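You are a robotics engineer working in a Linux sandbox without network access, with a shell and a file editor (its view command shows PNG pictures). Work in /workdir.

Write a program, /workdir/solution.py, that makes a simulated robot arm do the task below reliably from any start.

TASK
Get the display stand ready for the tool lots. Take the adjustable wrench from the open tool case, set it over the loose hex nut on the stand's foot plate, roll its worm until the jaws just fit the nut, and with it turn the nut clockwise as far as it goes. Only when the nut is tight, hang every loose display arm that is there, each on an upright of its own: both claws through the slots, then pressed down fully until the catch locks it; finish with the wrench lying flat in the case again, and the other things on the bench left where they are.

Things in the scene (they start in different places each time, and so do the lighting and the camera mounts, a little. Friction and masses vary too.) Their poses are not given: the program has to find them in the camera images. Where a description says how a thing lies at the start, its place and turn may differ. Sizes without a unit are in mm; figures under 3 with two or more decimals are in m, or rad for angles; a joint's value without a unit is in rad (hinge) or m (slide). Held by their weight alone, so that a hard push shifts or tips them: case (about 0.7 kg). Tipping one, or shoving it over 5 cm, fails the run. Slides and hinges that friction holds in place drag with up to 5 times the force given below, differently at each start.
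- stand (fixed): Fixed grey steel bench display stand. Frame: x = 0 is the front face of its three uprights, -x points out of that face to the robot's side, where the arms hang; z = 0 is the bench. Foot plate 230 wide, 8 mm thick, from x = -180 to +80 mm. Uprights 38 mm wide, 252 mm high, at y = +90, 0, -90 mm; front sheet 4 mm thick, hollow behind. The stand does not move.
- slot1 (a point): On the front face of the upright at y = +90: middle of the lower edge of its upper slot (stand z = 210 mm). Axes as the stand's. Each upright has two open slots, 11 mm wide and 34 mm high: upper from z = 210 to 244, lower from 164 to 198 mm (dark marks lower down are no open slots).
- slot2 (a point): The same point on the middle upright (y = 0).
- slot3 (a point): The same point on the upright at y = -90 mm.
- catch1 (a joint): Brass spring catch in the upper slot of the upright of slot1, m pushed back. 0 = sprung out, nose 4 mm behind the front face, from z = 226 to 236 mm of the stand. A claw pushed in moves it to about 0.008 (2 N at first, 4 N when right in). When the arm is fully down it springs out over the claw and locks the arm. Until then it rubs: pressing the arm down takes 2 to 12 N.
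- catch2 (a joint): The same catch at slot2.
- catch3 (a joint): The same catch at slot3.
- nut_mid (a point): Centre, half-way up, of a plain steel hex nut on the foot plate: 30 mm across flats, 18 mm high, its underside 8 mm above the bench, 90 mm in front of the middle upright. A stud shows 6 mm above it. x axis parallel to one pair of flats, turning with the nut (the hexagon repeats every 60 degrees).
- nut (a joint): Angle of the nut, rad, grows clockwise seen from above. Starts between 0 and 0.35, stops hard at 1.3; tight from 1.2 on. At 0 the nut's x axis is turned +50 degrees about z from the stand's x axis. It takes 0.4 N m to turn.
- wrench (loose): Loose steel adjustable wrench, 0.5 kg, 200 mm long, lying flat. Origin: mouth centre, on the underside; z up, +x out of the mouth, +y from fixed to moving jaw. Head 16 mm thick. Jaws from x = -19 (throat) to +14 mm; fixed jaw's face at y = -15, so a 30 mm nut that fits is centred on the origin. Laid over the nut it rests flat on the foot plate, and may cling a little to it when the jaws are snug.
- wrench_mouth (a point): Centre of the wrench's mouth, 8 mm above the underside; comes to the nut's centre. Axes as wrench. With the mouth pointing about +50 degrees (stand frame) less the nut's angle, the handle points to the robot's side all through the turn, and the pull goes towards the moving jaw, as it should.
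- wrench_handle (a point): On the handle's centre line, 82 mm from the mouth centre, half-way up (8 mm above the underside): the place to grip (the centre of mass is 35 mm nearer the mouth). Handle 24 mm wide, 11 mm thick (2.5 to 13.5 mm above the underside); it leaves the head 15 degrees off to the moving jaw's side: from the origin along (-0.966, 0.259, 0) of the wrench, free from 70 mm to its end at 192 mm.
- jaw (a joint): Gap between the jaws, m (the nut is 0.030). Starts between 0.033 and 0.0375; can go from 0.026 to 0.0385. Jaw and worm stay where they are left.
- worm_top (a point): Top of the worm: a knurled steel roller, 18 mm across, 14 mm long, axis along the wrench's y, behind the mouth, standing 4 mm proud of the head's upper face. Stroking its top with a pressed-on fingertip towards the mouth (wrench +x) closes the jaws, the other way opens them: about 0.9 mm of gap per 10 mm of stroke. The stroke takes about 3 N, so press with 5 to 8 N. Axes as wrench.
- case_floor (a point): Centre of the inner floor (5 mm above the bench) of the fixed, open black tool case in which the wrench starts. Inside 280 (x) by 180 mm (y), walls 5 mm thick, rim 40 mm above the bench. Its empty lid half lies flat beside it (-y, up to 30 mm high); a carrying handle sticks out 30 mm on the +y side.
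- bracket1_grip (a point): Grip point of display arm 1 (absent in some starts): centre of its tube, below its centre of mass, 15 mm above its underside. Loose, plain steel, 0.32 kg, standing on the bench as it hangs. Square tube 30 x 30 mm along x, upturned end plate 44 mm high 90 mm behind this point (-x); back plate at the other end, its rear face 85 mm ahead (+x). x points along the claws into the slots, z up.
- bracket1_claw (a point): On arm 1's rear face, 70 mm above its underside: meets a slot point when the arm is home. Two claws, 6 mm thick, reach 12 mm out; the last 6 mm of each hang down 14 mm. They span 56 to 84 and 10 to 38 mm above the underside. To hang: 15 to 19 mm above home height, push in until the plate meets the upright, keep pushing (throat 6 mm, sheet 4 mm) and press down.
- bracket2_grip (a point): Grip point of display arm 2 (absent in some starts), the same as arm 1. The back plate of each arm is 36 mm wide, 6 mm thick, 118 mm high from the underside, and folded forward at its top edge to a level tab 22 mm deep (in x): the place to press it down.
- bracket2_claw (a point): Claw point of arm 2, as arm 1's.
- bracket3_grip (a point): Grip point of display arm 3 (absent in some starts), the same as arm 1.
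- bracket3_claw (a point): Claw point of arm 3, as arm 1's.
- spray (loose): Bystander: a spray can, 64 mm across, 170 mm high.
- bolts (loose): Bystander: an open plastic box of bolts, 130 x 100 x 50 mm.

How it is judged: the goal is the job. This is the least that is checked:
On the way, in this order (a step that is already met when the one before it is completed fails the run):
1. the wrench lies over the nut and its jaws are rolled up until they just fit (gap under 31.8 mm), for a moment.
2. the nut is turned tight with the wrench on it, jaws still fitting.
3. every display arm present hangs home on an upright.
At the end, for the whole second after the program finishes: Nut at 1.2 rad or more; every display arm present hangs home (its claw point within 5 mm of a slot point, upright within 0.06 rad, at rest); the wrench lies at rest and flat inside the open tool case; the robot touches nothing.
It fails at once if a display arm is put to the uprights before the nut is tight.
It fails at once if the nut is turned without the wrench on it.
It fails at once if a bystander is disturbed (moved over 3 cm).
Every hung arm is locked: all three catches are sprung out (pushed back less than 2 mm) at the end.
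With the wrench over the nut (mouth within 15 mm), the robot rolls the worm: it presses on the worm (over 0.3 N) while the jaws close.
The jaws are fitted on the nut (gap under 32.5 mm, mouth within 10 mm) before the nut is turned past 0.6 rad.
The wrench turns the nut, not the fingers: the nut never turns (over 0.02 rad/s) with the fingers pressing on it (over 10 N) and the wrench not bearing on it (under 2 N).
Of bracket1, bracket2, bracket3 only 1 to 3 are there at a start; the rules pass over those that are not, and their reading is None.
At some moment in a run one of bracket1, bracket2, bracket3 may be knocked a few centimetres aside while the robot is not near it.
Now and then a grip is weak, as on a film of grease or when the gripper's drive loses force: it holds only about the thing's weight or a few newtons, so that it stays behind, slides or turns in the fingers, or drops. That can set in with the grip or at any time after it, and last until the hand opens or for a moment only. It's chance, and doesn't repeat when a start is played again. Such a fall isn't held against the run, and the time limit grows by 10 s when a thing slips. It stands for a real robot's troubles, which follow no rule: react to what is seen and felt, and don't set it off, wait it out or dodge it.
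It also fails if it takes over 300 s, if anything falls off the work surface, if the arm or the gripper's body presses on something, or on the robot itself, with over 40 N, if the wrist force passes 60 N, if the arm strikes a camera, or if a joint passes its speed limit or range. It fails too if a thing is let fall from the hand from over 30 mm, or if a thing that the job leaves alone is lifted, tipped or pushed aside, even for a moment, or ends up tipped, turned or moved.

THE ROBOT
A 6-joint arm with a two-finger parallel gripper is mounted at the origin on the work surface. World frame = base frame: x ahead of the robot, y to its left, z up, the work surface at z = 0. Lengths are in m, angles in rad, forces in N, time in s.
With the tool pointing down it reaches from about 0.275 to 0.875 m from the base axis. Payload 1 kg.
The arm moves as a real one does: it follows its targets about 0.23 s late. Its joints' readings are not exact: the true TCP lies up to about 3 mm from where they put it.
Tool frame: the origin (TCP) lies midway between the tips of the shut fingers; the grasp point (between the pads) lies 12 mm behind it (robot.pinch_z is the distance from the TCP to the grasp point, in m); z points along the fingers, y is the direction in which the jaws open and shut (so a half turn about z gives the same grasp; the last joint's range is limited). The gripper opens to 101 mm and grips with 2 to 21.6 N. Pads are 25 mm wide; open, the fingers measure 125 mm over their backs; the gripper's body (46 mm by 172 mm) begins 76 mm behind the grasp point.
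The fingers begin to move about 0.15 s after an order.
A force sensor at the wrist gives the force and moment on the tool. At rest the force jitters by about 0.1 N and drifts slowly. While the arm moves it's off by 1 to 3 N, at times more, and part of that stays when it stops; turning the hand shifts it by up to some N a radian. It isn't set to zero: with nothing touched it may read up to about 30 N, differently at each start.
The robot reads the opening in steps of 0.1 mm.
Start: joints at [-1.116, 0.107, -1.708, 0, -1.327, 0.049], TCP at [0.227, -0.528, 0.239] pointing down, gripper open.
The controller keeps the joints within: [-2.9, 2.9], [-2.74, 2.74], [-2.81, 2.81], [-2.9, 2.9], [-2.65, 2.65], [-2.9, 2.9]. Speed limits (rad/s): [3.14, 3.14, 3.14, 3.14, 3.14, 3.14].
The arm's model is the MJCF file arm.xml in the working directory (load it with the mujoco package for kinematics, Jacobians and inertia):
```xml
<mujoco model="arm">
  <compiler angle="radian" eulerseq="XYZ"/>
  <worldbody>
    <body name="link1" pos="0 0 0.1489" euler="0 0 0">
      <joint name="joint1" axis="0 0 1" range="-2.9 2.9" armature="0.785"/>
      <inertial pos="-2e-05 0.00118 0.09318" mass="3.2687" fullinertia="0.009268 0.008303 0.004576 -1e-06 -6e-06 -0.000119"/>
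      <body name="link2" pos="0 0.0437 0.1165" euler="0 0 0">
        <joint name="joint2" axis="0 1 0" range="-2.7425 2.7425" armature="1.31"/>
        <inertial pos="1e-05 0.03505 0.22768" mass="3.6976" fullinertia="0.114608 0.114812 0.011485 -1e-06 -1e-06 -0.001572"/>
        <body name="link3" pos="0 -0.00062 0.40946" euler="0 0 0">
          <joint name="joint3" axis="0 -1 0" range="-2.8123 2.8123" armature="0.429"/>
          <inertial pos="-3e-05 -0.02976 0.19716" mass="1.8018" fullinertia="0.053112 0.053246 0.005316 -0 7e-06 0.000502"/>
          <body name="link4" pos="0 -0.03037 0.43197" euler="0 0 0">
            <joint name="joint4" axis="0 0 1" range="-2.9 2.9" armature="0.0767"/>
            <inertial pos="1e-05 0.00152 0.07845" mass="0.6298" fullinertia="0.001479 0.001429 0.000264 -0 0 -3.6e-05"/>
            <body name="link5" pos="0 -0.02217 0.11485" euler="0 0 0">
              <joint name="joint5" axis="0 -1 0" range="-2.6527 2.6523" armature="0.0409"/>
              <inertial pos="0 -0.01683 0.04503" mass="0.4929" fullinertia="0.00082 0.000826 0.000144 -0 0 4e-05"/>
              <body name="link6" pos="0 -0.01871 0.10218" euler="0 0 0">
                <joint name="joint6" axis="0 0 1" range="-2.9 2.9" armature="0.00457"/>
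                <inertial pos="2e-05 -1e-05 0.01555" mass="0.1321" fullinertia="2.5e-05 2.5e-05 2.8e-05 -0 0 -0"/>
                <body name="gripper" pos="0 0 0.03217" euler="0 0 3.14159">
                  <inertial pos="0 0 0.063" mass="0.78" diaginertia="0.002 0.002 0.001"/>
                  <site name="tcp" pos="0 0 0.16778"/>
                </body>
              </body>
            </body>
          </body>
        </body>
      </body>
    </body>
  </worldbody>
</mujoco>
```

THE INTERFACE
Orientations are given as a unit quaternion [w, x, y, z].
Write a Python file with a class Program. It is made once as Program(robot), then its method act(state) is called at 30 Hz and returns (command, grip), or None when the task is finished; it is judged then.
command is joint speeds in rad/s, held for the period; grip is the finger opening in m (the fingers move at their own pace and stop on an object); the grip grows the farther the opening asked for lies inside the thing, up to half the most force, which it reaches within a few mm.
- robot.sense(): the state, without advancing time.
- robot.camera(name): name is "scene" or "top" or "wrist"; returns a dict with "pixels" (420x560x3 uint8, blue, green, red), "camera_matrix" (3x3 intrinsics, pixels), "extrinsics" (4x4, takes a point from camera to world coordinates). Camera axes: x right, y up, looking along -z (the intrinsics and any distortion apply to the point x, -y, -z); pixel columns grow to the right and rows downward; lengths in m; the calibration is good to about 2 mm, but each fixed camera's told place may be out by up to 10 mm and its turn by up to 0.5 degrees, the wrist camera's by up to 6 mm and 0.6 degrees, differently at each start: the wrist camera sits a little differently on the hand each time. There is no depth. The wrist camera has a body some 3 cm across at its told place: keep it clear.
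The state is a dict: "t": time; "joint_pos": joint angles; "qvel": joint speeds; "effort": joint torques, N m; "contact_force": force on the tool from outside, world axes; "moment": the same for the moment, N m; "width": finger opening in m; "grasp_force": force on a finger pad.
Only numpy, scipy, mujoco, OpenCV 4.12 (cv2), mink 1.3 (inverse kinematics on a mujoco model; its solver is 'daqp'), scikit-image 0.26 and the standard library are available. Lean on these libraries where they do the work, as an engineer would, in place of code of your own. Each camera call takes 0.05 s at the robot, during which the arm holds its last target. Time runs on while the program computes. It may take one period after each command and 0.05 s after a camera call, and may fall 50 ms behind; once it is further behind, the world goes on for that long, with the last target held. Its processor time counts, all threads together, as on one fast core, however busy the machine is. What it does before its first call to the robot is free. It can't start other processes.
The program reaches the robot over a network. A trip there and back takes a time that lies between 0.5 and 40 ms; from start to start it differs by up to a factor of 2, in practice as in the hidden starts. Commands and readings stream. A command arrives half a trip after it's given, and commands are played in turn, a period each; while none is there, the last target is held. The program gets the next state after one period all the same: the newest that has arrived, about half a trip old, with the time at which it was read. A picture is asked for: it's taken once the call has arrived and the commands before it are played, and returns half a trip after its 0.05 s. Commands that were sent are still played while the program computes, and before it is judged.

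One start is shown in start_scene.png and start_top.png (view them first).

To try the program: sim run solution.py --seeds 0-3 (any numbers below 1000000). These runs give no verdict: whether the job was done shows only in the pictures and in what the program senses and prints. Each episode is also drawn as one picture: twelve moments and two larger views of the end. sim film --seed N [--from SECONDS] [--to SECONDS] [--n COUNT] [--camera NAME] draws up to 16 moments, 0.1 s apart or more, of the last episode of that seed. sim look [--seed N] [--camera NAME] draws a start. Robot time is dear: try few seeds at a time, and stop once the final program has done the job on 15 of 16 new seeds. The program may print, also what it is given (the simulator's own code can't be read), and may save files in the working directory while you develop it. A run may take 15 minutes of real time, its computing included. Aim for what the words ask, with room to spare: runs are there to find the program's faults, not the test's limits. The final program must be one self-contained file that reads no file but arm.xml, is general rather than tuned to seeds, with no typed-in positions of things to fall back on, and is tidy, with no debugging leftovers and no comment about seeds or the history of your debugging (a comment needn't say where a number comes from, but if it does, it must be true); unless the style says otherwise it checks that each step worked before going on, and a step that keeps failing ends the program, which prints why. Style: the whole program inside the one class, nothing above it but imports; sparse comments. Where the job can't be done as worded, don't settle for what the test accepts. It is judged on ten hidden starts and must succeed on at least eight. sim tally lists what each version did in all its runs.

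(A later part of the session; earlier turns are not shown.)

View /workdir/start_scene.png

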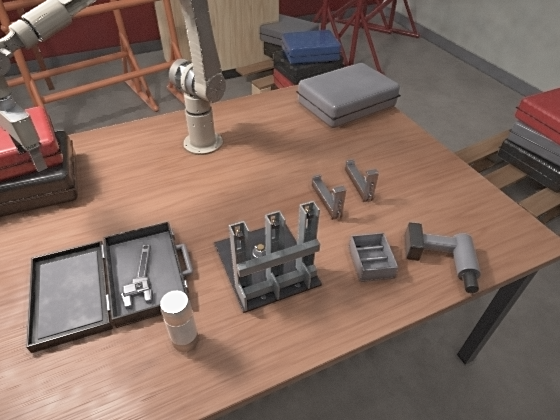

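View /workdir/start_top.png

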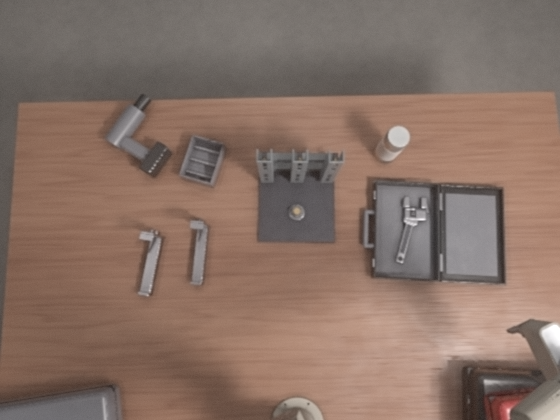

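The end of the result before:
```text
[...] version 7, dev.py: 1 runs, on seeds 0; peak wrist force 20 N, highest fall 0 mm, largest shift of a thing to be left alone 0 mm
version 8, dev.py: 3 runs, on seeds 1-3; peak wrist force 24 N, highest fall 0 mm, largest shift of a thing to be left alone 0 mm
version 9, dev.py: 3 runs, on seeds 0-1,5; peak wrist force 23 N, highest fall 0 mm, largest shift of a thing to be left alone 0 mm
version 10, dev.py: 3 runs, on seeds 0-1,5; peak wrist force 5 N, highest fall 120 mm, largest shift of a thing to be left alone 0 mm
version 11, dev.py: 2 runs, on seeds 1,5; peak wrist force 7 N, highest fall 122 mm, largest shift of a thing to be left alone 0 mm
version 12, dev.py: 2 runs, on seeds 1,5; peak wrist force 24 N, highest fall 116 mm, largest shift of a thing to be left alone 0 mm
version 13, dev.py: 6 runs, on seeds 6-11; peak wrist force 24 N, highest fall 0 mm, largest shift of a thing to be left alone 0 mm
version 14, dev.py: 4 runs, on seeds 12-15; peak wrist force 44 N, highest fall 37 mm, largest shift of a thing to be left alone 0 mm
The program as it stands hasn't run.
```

```bash
cd /workdir && cat -n solution.py | sed -n 762,906p; cat last.txt | grep -v "DBG gap" | head -150
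```

```bash
cd /workdir && cat v.py; ls pics | tail -20; ls d
```

```text
   762	        # The arm gives way under the load, so the hand's own turn follows the handle's measured swing.
   763	        ordered = flex = drag = lift = 0
   764	        while True:
   765	            turned = bearing(start) - bearing(self.tool())
   766	            self.nut = min(self.NUT_STOP - left + turned, self.NUT_STOP)
   767	            pull = -self.force() @ self.at(yaw=bearing(self.tool()))[:3, 1]
   768	            if turned < left - 0.05:
   769	                drag += 0.15 * (pull - drag)
   770	            elif pull > drag + 4.5 or turned > left + 0.2:
   771	                break
   772	            if pull > 32 or ordered > turned + 0.5:
   773	                break
   774	            rate = 0.28 if 0.05 < ordered and turned < left - 0.15 else 0.12
   775	            ordered += rate * self.DT
   776	            flex += 0.08 * (ordered - turned - 0.28 * rate - flex)
   777	            lift = np.clip(lift + self.force()[2] * 8e-4 * self.DT, -0.003, 0.01)
   778	            T = swung(ordered - flex)
   779	            T[:3, 3] = swung(ordered)[:3, 3] + lift * self.UP
   780	            yield from self.step(T)
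   781	        self.say(f"DBG left {left:.2f} ordered {ordered:.2f} turned {turned:.2f} drag {drag:.1f} pull {pull:.1f}")
   782	        yield from self.wait(0.3)
   783	        turned = bearing(start) - bearing(self.tool())
   784	        yield from self.move(swung(turned), settle=0.5)
   785	        self.see_held_wrench()
   786	        twist = self.wrench_angle() - self.NUT_STOP
   787	        self.say(f"DBG twist {twist:.3f}")
   788	        if twist < 0.04:
   789	            raise self.Retry("the nut has not come to its stop")
   790	        yield from self.move(swung(turned - min(twist, 0.2)), settle=0.5)
   791	        self.wrench = self.tool() @ self.held
   792	        yield from self.fingers(0.044)
   793	
   794	    def stow_wrench(self):
   795	        yield from self.see_wrench()
   796	        if self.in_case():
   797	            return
   798	        if self.on_nut() and self.gap < 0.0314:
   799	            yield from self.roll_worm(0.0326, 0.0013)
   800	        yield from self.lift_wrench()
   801	        place = self.laid_flat(self.case @ self.at(0.085, -0.005, 0, 0.15))
   802	        yield from self.lower_wrench(place, 0.01)
   803	        yield from self.see_wrench()
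   804	        if not self.in_case():
   805	            raise self.Retry("the wrench does not lie flat in the case")
   806	
   807	    # ---- the display arms
   808	
   809	    def reachable(self, T):
   810	        radial = T[:3, 3] * [1, 1, 0]
   811	        return self.shifted(T, radial * max(0, 0.29 / np.linalg.norm(radial) - 1))
   812	
   813	    def see_arms(self):
   814	        """Look at all loose arms afresh, as any may have been moved, and fetch those that have fallen."""
   815	        def distance(arm, others):
   816	            return min([np.linalg.norm((arm - other)[:2, 3]) for other in others], default=1.0)
   817	
   818	        yield from self.rise(0.29)
   819	        self.grip = 0.1
   820	        standing = []
   821	        for place in [np.mean(self.arms, 0)] * (len(self.arms) > 1) + self.arms:
   822	            if len(standing) == len(self.arms):
   823	                break
   824	            if distance(place, standing) < 0.03:
   825	                continue
   826	            x, y = place[:2, 3]
   827	            yield from self.move(self.reachable(self.hand(x - 0.095, y, 0.29, 0, -0.2)), settle=0.6)
   828	            view = self.shoot()
   829	            for score, guess in self.scan(view, self.unwooden, self.arm_pattern(), 0.03, (x, y), (0.12, 0.24),
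   830	                                          np.arange(-1.0, 1.0, 0.06), 0.004, 3):
   831	                quality, arm = self.locate_arm(view, guess)
   832	                self.say(f"DBG arms {score:.2f} {quality:.2f} {arm[:2, 3]}")
   833	                if score > 0.68 and quality > 0.8 and distance(arm, standing) > 0.025:
   834	                    standing.append(arm)
   835	        standing = standing[:len(self.arms)]
   836	        missing = sorted(self.arms, key=lambda arm: distance(arm, standing))[len(standing):]
   837	        self.arms = missing + standing
   838	        for _ in missing:
   839	            yield from self.fetch_fallen_arm()
   840	            self.arms.append(self.arms.pop(0))
   841	
   842	    def fetch_fallen_arm(self):
   843	        near = self.arms[0][:2, 3]
   844	        x, y = (np.linalg.inv(self.stand) @ self.arms[0])[:2, 3]
   845	        self.grip = 0.1
   846	        views = []
   847	        for height, dy in ((0.29, 0.02), (0.22, 0.02), (0.22, 0.09), (0.22, -0.05)):
   848	            yield from self.move(self.reachable(self.stand @ self.hand(min(x - 0.08, -0.17), y + dy, height, 0, -0.15)),
   849	                                 settle=0.6 * (height < 0.29))
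   850	            views.append(self.shoot())
   851	        score, arm = self.locate_fallen_arm(views[1:], near, self.arms[1:])
   852	        if score < 0.78:
   853	            self.arms[0] = self.shifted(self.arms[0], self.stand[:3, :3] @ [-0.03, 0.06 if y < 0.15 else -0.06, 0])
   854	            raise self.Retry("an arm is not to be found")
   855	        self.arms[0] = arm
   856	        if arm[2, 2] < 0.997 or arm[2, 3] > self.stand[2, 3] + 0.004 or abs(self.yaw(arm)) > 0.9:
   857	            yield from self.move_arm_aside()
   858	        else:
   859	            self.arms[0] = self.at(*arm[:2, 3], self.stand[2, 3], self.yaw(arm))
   860	
   861	    def arm_points(self, arm, tube=True):
   862	        lines = [[(85, y, 0), (85, y, 118), (63, y, 118)] for y in (-18, 18)]
   863	        lines += [[(79, y, 30), (-85, y, 30), (-90, y, 44), (-90, y, 0), (79, y, 0)] for y in (-15, 15) if tube]
   864	        points = np.vstack([self.path(line, 0, 15)[:, i:i + 3] for line in lines for i in (0, 3)])
   865	        return points @ arm[:3, :3].T + arm[:3, 3]
   866	
   867	    def obstacles(self, others):
   868	        uprights = np.vstack([self.path([(x, y, 0), (x, y, 252)], 0, 15)[:, 3:6]
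   869	                              for x in (0, 40) for y in (-109, -71, -19, 19, 71, 109)])
   870	        rim = self.flat(self.box(-145, 145, -95, 95), 40, 0, 15)[:, :3]
   871	        return np.vstack([uprights @ self.stand[:3, :3].T + self.stand[:3, 3], rim @ self.case[:3, :3].T + self.case[:3, 3]]
   872	                         + [self.arm_points(arm) for arm in others + self.hung])
   873	
   874	    def clearance(self, grasp, points):
   875	        """Least room round the fingers, body, camera and wrist on the way in to a grasp."""
   876	        parts = np.array([[(-13, -36, -70), (13, 36, 0)], [(-15, -70, -88), (15, 70, -68)],
   877	                          [(-23, -86, -170), (23, 86, -88)], [(0, -18, -170), (86, 18, -130)],
   878	                          [(-45, -50, -300), (45, 50, -170)]]) / 1000
   879	        parts[:, 0, 2] -= 0.15
   880	        local = ((points - grasp[:3, 3]) @ grasp[:3, :3])[:, None]
   881	        return np.maximum(parts[:, 0] - local, local - parts[:, 1]).max(2).min()
   882	
   883	    def clear_spot(self):
   884	        """The place on the robot's side of the loose arms that has the most bare bench round it."""
   885	        res = 0.01
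   886	        grid = np.stack(np.meshgrid(np.arange(0, 0.8, res), np.arange(-0.7, 0.7, res), [0.0]), -1)[:, :, 0]
   887	        uv = self.project(self.overview, np.linalg.inv(self.overview["pose"]), grid).astype(np.float32)
   888	        bare = cv2.medianBlur(cv2.remap(self.unwooden(self.overview["image"]), uv, None, cv2.INTER_LINEAR,
   889	                                        borderMode=cv2.BORDER_REPLICATE), 3) < 80
   890	        for point in self.obstacles(self.arms[1:]):
   891	            bare &= np.linalg.norm(grid[..., :2] - point[:2], axis=2) > res
   892	        room = cv2.distanceTransform(bare.astype(np.uint8), cv2.DIST_L2, 3) * res
   893	        room = np.minimum(cv2.erode(room, np.ones((1, 17), np.uint8)), 0.13)
   894	        radius = np.linalg.norm(grid, axis=2)
   895	        beside = (grid - self.stand[:3, 3]) @ self.stand[:3, :3]
   896	        allowed = (radius > 0.36) & (grid[..., 0] > 0.2) & (beside[..., 0] < -0.15) & (beside[..., 1] > 0.12)
   897	        x, y, _ = grid.reshape(-1, 3)[np.where(allowed, room - 0.1 * radius, -1).argmax()]
   898	        return self.at(x, y, self.stand[2, 3], self.yaw(self.stand))
   899	
   900	    def move_arm_aside(self):
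   901	        """Take the first arm by its centre of mass, however it lies, and stand it on a clear spot."""
   902	        arm = self.arms[0]
   903	        if arm[2, 2] < -0.6 or abs(self.yaw(arm)) > 2.0:
   904	            raise self.Failed("an arm has fallen upside down or end for end")
   905	        side = 0 if arm[2, 2] > abs(arm[2, 1]) else int(np.sign(arm[2, 1]))
   906	        from_tube = self.se3([0, 0, 0, side * np.pi / 2, 0, 0]) @ self.at(z=-0.015)
seed 12: ran (128.07 s, 18.57 s of it while the program computed)
  peaks (forces smoothed over 0.04 s; joint_speed as a share of its limit): {'wrist_N': 16.77, 'joint_speed': 0.69}
  printed:
    key 45566360
      0.0 s  DBG stand 0.95 wrench 0.52 case 0.70 arms [0.91, 0.91, 0.61]
     10.7 s  DBG calibrated 0.91 [-3.7364 -0.7799 -1.5457  0.6779  1.3595  7.8072 -0.5927 -2.7787 -4.0593  4.5321 -5.82   -6.0565] nut 0.33
     14.0 s  DBG wrench 0.62 0.92 [ 0.574  -0.4021  0.0036] gap 33.72
     19.3 s  DBG held 0.83 [0.0416 0.0017 0.0016] pitch -0.001 roll -0.000
     19.3 s  TEST drop in 0.90
     20.9 s  tightening the nut: the grip has slipped
     23.2 s  DBG wrench 0.21 0.30 [ 0.5988 -0.0842  0.0066] gap 31.90
     23.2 s  DBG propped 0.33 [ 0.6031 -0.0827  0.0052] [0.0193 0.0878 0.9959]
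     29.5 s  DBG wrench 0.57 0.92 [ 0.5861 -0.2388 -0.0014] gap 33.55
     34.7 s  DBG held 0.89 [ 0.0447  0.0015 -0.0007] pitch -0.000 roll -0.000
     36.0 s  DBG held 0.89 [ 0.0447  0.0015 -0.0008] pitch 0.001 roll -0.000
     37.0 s  DBG held 0.89 [ 0.0447  0.0015 -0.0009] pitch 0.000 roll -0.000
     56.9 s  DBG wrench 0.56 0.93 [ 0.5921 -0.0432  0.0066] gap 30.55
     67.2 s  DBG left 0.99 ordered 1.38 turned 1.17 drag 9.9 pull 14.5
     68.4 s  DBG held 0.83 [ 0.1018 -0.0018  0.003 ] pitch -0.006 roll -0.003
     68.4 s  DBG twist 0.177
     71.6 s  DBG wrench 0.61 0.88 [ 0.591  -0.0416  0.0066] gap 30.54
     84.6 s  DBG held 0.86 [0.042  0.0017 0.0016] pitch -0.002 roll 0.002
     84.6 s  TEST drop in 1.36
     86.7 s  stowing the wrench: the grip has slipped
     89.0 s  DBG wrench 0.26 0.07 [ 0.5605 -0.378   0.0036] gap 32.44
     89.0 s  DBG propped 0.18 [ 0.5345 -0.403   0.0065] [-0.2467  0.0016  0.9691]
     94.5 s  DBG wrench 0.28 0.32 [ 0.6063 -0.4829 -0.0014] gap 29.72
     94.5 s  DBG propped 0.55 [ 0.6069 -0.4849  0.0348] [-0.0451  0.4835  0.8742]
     94.5 s  stowing the wrench: the wrench is not to be found
     98.4 s  DBG wrench 0.28 0.25 [ 0.6069 -0.4825 -0.0014] gap 29.39
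     98.4 s  DBG propped 0.33 [ 0.5993 -0.4749  0.0369] [-0.0383  0.3554  0.9339]
    105.1 s  DBG wrench 0.17 0.34 [ 0.3158 -0.4815 -0.0014] gap 31.95
    105.1 s  DBG propped 0.40 [ 0.3211 -0.4944  0.0374] [0.2337 0.2053 0.9504]
    105.1 s  stowing the wrench: the wrench is not to be found
    108.4 s  DBG wrench 0.18 0.34 [ 0.3245 -0.488  -0.0014] gap 35.05
    108.4 s  DBG propped 0.41 [ 0.3214 -0.4921  0.0128] [0.3075 0.2006 0.9301]
    115.9 s  DBG wrench 0.31 0.36 [ 0.4437 -0.6578 -0.0014] gap 33.60
    115.9 s  DBG propped 0.45 [ 0.4734 -0.6598  0.0312] [0.0363 0.4875 0.8724]
    115.9 s  stowing the wrench: the wrench is not to be found
    119.9 s  DBG wrench 0.31 0.29 [ 0.4426 -0.6578 -0.0014] gap 27.89
    119.9 s  DBG propped 0.38 [ 0.4539 -0.659   0.0122] [-0.0261  0.3526  0.9354]
    124.4 s  DBG wrench 0.31 0.41 [ 0.5045 -0.6704 -0.0014] gap 34.83
    124.4 s  DBG propped 0.45 [ 0.4827 -0.668  -0.0048] [-0.1507 -0.0127  0.9885]
    124.4 s  stowing the wrench: the wrench is not to be found
    126.7 s  stopped: stowing the wrench failed 5 times
seed 13: ran (118.48 s, 7.55 s of it while the program computed)
  peaks (forces smoothed over 0.04 s; joint_speed as a share of its limit): {'wrist_N': 15.02, 'joint_speed': 0.69}
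  printed:
    key 95509204
      0.0 s  DBG stand 0.95 wrench 0.55 case 0.66 arms [0.88, 0.85, 0.59]
     10.6 s  DBG calibrated 0.90 [ -2.0097   2.8985  -1.3721   0.074    1.215  -15.3603  -2.4365  -0.3267  -2.7071  -1.6036   4.7067  -4.4895] nut 0.06
     13.7 s  DBG wrench 0.66 0.95 [ 0.5794 -0.3421  0.0038] gap 35.35
     18.8 s  DBG held 0.86 [0.0413 0.0016 0.0024] pitch 0.000 roll 0.001
     18.8 s  TEST drop in 1.09
     20.6 s  tightening the nut: the grip has slipped
     22.9 s  DBG wrench 0.25 0.23 [ 0.5638 -0.0381  0.0067] gap 37.11
     22.9 s  DBG propped 0.35 [ 0.5676 -0.0835  0.0102] [-0.1276 -0.1386  0.9821]
     28.6 s  DBG wrench 0.68 0.97 [ 0.5729 -0.0943  0.0068] gap 35.35
     33.8 s  DBG held 0.97 [0.0414 0.0018 0.0016] pitch -0.004 roll 0.003
     34.6 s  DBG held 0.97 [0.0416 0.0019 0.0014] pitch -0.001 roll 0.001
     35.6 s  DBG held 0.97 [0.0416 0.0019 0.0013] pitch -0.000 roll 0.000
     60.7 s  DBG wrench 0.56 0.93 [ 0.5618 -0.0369  0.0068] gap 30.37
     71.3 s  DBG left 1.28 ordered 1.54 turned 1.39 drag 7.0 pull 11.7
     72.4 s  DBG held 0.98 [ 0.1015 -0.0014  0.0032] pitch -0.007 roll -0.004
     72.4 s  DBG twist 0.106
     75.6 s  DBG wrench 0.63 1.00 [ 0.5603 -0.0353  0.0068] gap 30.25
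     88.5 s  DBG held 1.00 [0.042  0.0016 0.0016] pitch -0.001 roll 0.001
     88.5 s  TEST drop in 0.85
     90.0 s  stowing the wrench: the grip has slipped
     92.4 s  DBG wrench 0.22 0.05 [ 0.5917 -0.3121  0.0037] gap 33.71
     92.4 s  DBG propped 0.06 [ 0.5527 -0.3353 -0.0041] [-0.2403 -0.0136  0.9706]
     97.9 s  DBG wrench 0.65 0.69 [ 0.5706 -0.168  -0.0012] gap 31.46
     97.9 s  DBG propped 0.92 [ 0.5704 -0.1649  0.0043] [0.0216 0.2009 0.9794]
    104.0 s  DBG held 0.86 [0.0381 0.0021 0.0036] pitch 0.001 roll 0.004
    105.1 s  DBG held 0.86 [0.0382 0.0021 0.0036] pitch 0.000 roll 0.000
    106.2 s  DBG held 0.86 [0.0382 0.0021 0.0036] pitch 0.002 roll -0.000
    111.5 s  DBG wrench 0.71 0.95 [ 0.5942 -0.3179  0.0038] gap 31.58
    115.7 s  nut tight at 1.30 rad, wrench in its case
    117.1 s  done
seed 14: stopped at 51.93 s: the arm or the gripper's body pressed on something with over 40 N (51.93 s, 11.88 s of it while the program computed)
  peaks (forces smoothed over 0.04 s; joint_speed as a share of its limit): {'wrist_N': 43.98, 'joint_speed': 0.69}
  printed:
    key 39084720
      0.0 s  DBG stand 0.94 wrench 0.68 case 0.79 arms [0.92, 0.59, 0.58]
     10.8 s  DBG calibrated 0.92 [  0.2667  -2.4765  -1.1064   0.8073   0.7942 -14.0647  -2.2316   1.2201  -0.6196   1.1573  -4.8798  -7.9952] nut 0.25
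     14.3 s  DBG wrench 0.60 1.00 [ 0.5624 -0.3986  0.004 ] gap 34.48
     19.3 s  DBG held 0.92 [0.0432 0.0021 0.0026] pitch 0.001 roll -0.002
     19.3 s  TEST drop in 0.90
     20.9 s  tightening the nut: the grip has slipped
     23.2 s  DBG wrench 0.18 0.14 [ 0.5405 -0.0702  0.007 ] gap 34.48
     23.2 s  DBG propped 0.42 [ 0.5517 -0.0811  0.0445] [0.1167 0.1078 0.9873]
     29.2 s  DBG wrench 0.26 0.25 [ 0.4065 -0.2181 -0.001 ] gap 36.08
     29.2 s  DBG propped 0.27 [ 0.4509 -0.2237  0.0199] [-0.0043  0.1209  0.9927]
     29.2 s  tightening the nut: the wrench is not to be found
     32.5 s  DBG wrench 0.27 0.17 [ 0.4075 -0.2099 -0.001 ] gap 37.92
     32.5 s  DBG propped 0.29 [ 0.4015 -0.2159  0.0079] [-0.0877  0.301   0.9496]
     38.9 s  DBG wrench 0.15 0.10 [ 0.2842 -0.2234 -0.001 ] gap 33.54
     38.9 s  DBG propped 0.22 [ 0.2459 -0.2514 -0.0026] [-0.207   0.0503  0.9771]
     38.9 s  tightening the nut: the wrench is not to be found
     43.4 s  DBG wrench 0.14 0.12 [ 0.2847 -0.2225 -0.001 ] gap 34.95
     43.4 s  DBG propped 0.23 [ 0.2473 -0.2521 -0.0046] [-0.1166  0.0547  0.9917]
     49.8 s  tightening the nut: the hand ran into something
     51.7 s  tightening the nut: the hand ran into something
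seed 15: ran (131.6 s, 8.6 s of it while the program computed)
  peaks (forces smoothed over 0.04 s; joint_speed as a share of its limit): {'wrist_N': 16.98, 'joint_speed': 0.69}
  printed:
    key 65960938
      0.0 s  DBG stand 0.94 wrench 0.54 case 0.65 arms [0.94, 0.93, 0.6]
     10.9 s  DBG calibrated 0.88 [  1.0111  -7.9112  -0.4819   2.3215   0.0576 -15.0351   4.7389  -3.3202  -3.2207  12.7338  -2.951  -12.1851] nut 0.33
     14.3 s  DBG wrench 0.55 0.95 [ 0.6017 -0.3296  0.0045] gap 34.74
     19.4 s  DBG held 0.86 [0.0416 0.0016 0.0017] pitch 0.000 roll 0.000
     19.4 s  TEST drop in 1.29
     21.4 s  tightening the nut: the grip has slipped
     23.7 s  DBG wrench 0.16 0.21 [0.5689 0.0518 0.0075] gap 39.49
     23.7 s  DBG propped 0.38 [0.5688 0.0176 0.0456] [ 0.0453 -0.3991  0.9158]
     29.4 s  DBG wrench 0.59 0.88 [ 0.5772 -0.0605  0.0075] gap 34.31
     34.5 s  DBG held 0.77 [0.0423 0.0027 0.0021] pitch 0.001 roll 0.002
     35.5 s  DBG held 0.77 [0.0422 0.0027 0.0022] pitch 0.001 roll 0.002
     36.5 s  DBG held 0.77 [0.0422 0.0027 0.0023] pitch 0.000 roll 0.001
     39.7 s  tightening the nut: the wrench does not come down flat
     45.1 s  DBG wrench 0.58 0.85 [0.5655 0.0541 0.0076] gap 34.67
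     65.5 s  DBG wrench 0.54 0.85 [0.5656 0.055  0.0075] gap 30.02
     75.2 s  DBG left 0.96 ordered 1.30 turned 1.05 drag 8.8 pull 13.3
     76.5 s  DBG held 0.91 [ 0.1019 -0.002   0.0029] pitch -0.007 roll -0.004
     76.5 s  DBG twist 0.078
     79.6 s  DBG wrench 0.59 1.00 [0.5646 0.0549 0.0076] gap 30.13
     92.5 s  DBG held 0.94 [0.042  0.0015 0.0016] pitch -0.002 roll 0.001
     92.5 s  TEST drop in 0.54
     93.7 s  stowing the wrench: the grip has slipped
     96.1 s  DBG wrench 0.27 0.05 [ 0.5734 -0.1378 -0.0005] gap 31.82
     96.1 s  DBG propped 0.23 [ 0.5685 -0.1472  0.0377] [0.191  0.1762 0.9657]
    102.2 s  DBG wrench 0.59 0.64 [0.5492 0.0145 0.0075] gap 30.64
    102.2 s  DBG propped 1.00 [0.5526 0.0163 0.026 ] [0.1995 0.2257 0.9535]
    107.1 s  stowing the wrench: the grip has slipped
    109.6 s  DBG wrench 0.50 0.59 [0.5516 0.0263 0.0075] gap 31.65
    109.6 s  DBG propped 0.97 [0.5557 0.0283 0.0261] [0.1837 0.2585 0.9484]
    115.7 s  DBG held 0.83 [0.0414 0.0019 0.0018] pitch 0.004 roll 0.000
    118.0 s  DBG held 0.83 [0.0412 0.0019 0.0018] pitch 0.001 roll -0.002
    119.1 s  DBG held 0.86 [0.0413 0.0019 0.0015] pitch 0.000 roll -0.002
    124.4 s  DBG wrench 0.54 0.92 [ 0.5987 -0.3187  0.0045] gap 31.42
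    128.8 s  nut tight at 1.30 rad, wrench in its case
    130.3 s  done
seed 12 drawn, picture: /workdir/pics/film_31_12.png
seed 13 drawn, picture: /workdir/pics/film_31_13.png
seed 14 drawn, picture: /workdir/pics/film_31_14.png
seed 15 drawn, picture: /workdir/pics/film_31_15.png
4 run
```

```text
import sys; from u import *
from solution import Program as P
def load(s): return pickle.load(open(f'd/s{s}.pkl','rb'))
def show(v,z=1):
    im=v['image'].copy(); cs,_=cv2.findContours(v['free'],cv2.RETR_LIST,cv2.CHAIN_APPROX_SIMPLE); cv2.drawContours(im,cs,-1,(255,0,0),1)
    im=cv2.resize(im,None,fx=z,fy=z,interpolation=cv2.INTER_CUBIC); t='%.1f'%v['t']
    if v.get('fits'):
        q,(M,E)=max(v['fits'],key=lambda f:f[0]); t+=' q%.2f'%q
        f=lambda p:tuple(int(x) for x in np.clip((p+.5)*z*16-8,-1e6,1e6))
        for a,b in zip(P.project(v,M,E[:,:3]),P.project(v,M,E[:,3:6])): cv2.line(im,f(a),f(b),(0,255,0),1,cv2.LINE_AA,4)
    cv2.putText(im,t,(5,20),0,.7,(0,255,255),2); return im
def sheet(ims,n=3,name='m.png'):
    ims=ims+[ims[0]*0]*(-len(ims)%n); cv2.imwrite(name,np.vstack([np.hstack(ims[i:i+n]) for i in range(0,len(ims),n)]))
if __name__=='__main__':
    D=load(sys.argv[2]); a,b=float(sys.argv[3]),float(sys.argv[4])
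    if sys.argv[1]=='i':
        ims=[show(v) for v in D['shots'] if a<=v['t']<=b]; sheet(ims,3 if len(ims)<13 else 4)
    else:
        L=D['log']; L=L[(L[:,0]>=a)&(L[:,0]<=b)][::int(sys.argv[5])]
        for r in L: print('%.2f tgt %.1f %.1f %.1f err %.1f %.1f %.1f F %.1f %.1f %.1f M %.2f %.2f %.2f w %.1f g %.1f yaw %.2f'%(r[0],*r[1:4]*1e3,*(r[4:7]-r[1:4])*1e3,*r[7:13],r[13]*1e3,r[14],r[16]))
film_31_13.png
film_31_14.png
film_31_15.png
film_3_0.png
film_4_0.png
film_5_0.png
film_6_0.png
film_7_0.png
film_8_0.png
look_1.png
look_2.png
look_3.png
look_4.png
look_5.png
look_6.png
look_7.png
look_8.png
part_0_0.png
part_1_5.png
part_2_14.png
cal0.pkl
e0.pkl
s0.pkl
s0full.pkl
s0x.pkl
s1.pkl
s10.pkl
s11.pkl
s12.pkl
s13.pkl
s15.pkl
s2.pkl
s3.pkl
s5.pkl
s6.pkl
s7.pkl
s8.pkl
s9.pkl
sdrop0.pkl
sdrop1.pkl
sdrop5.pkl
```

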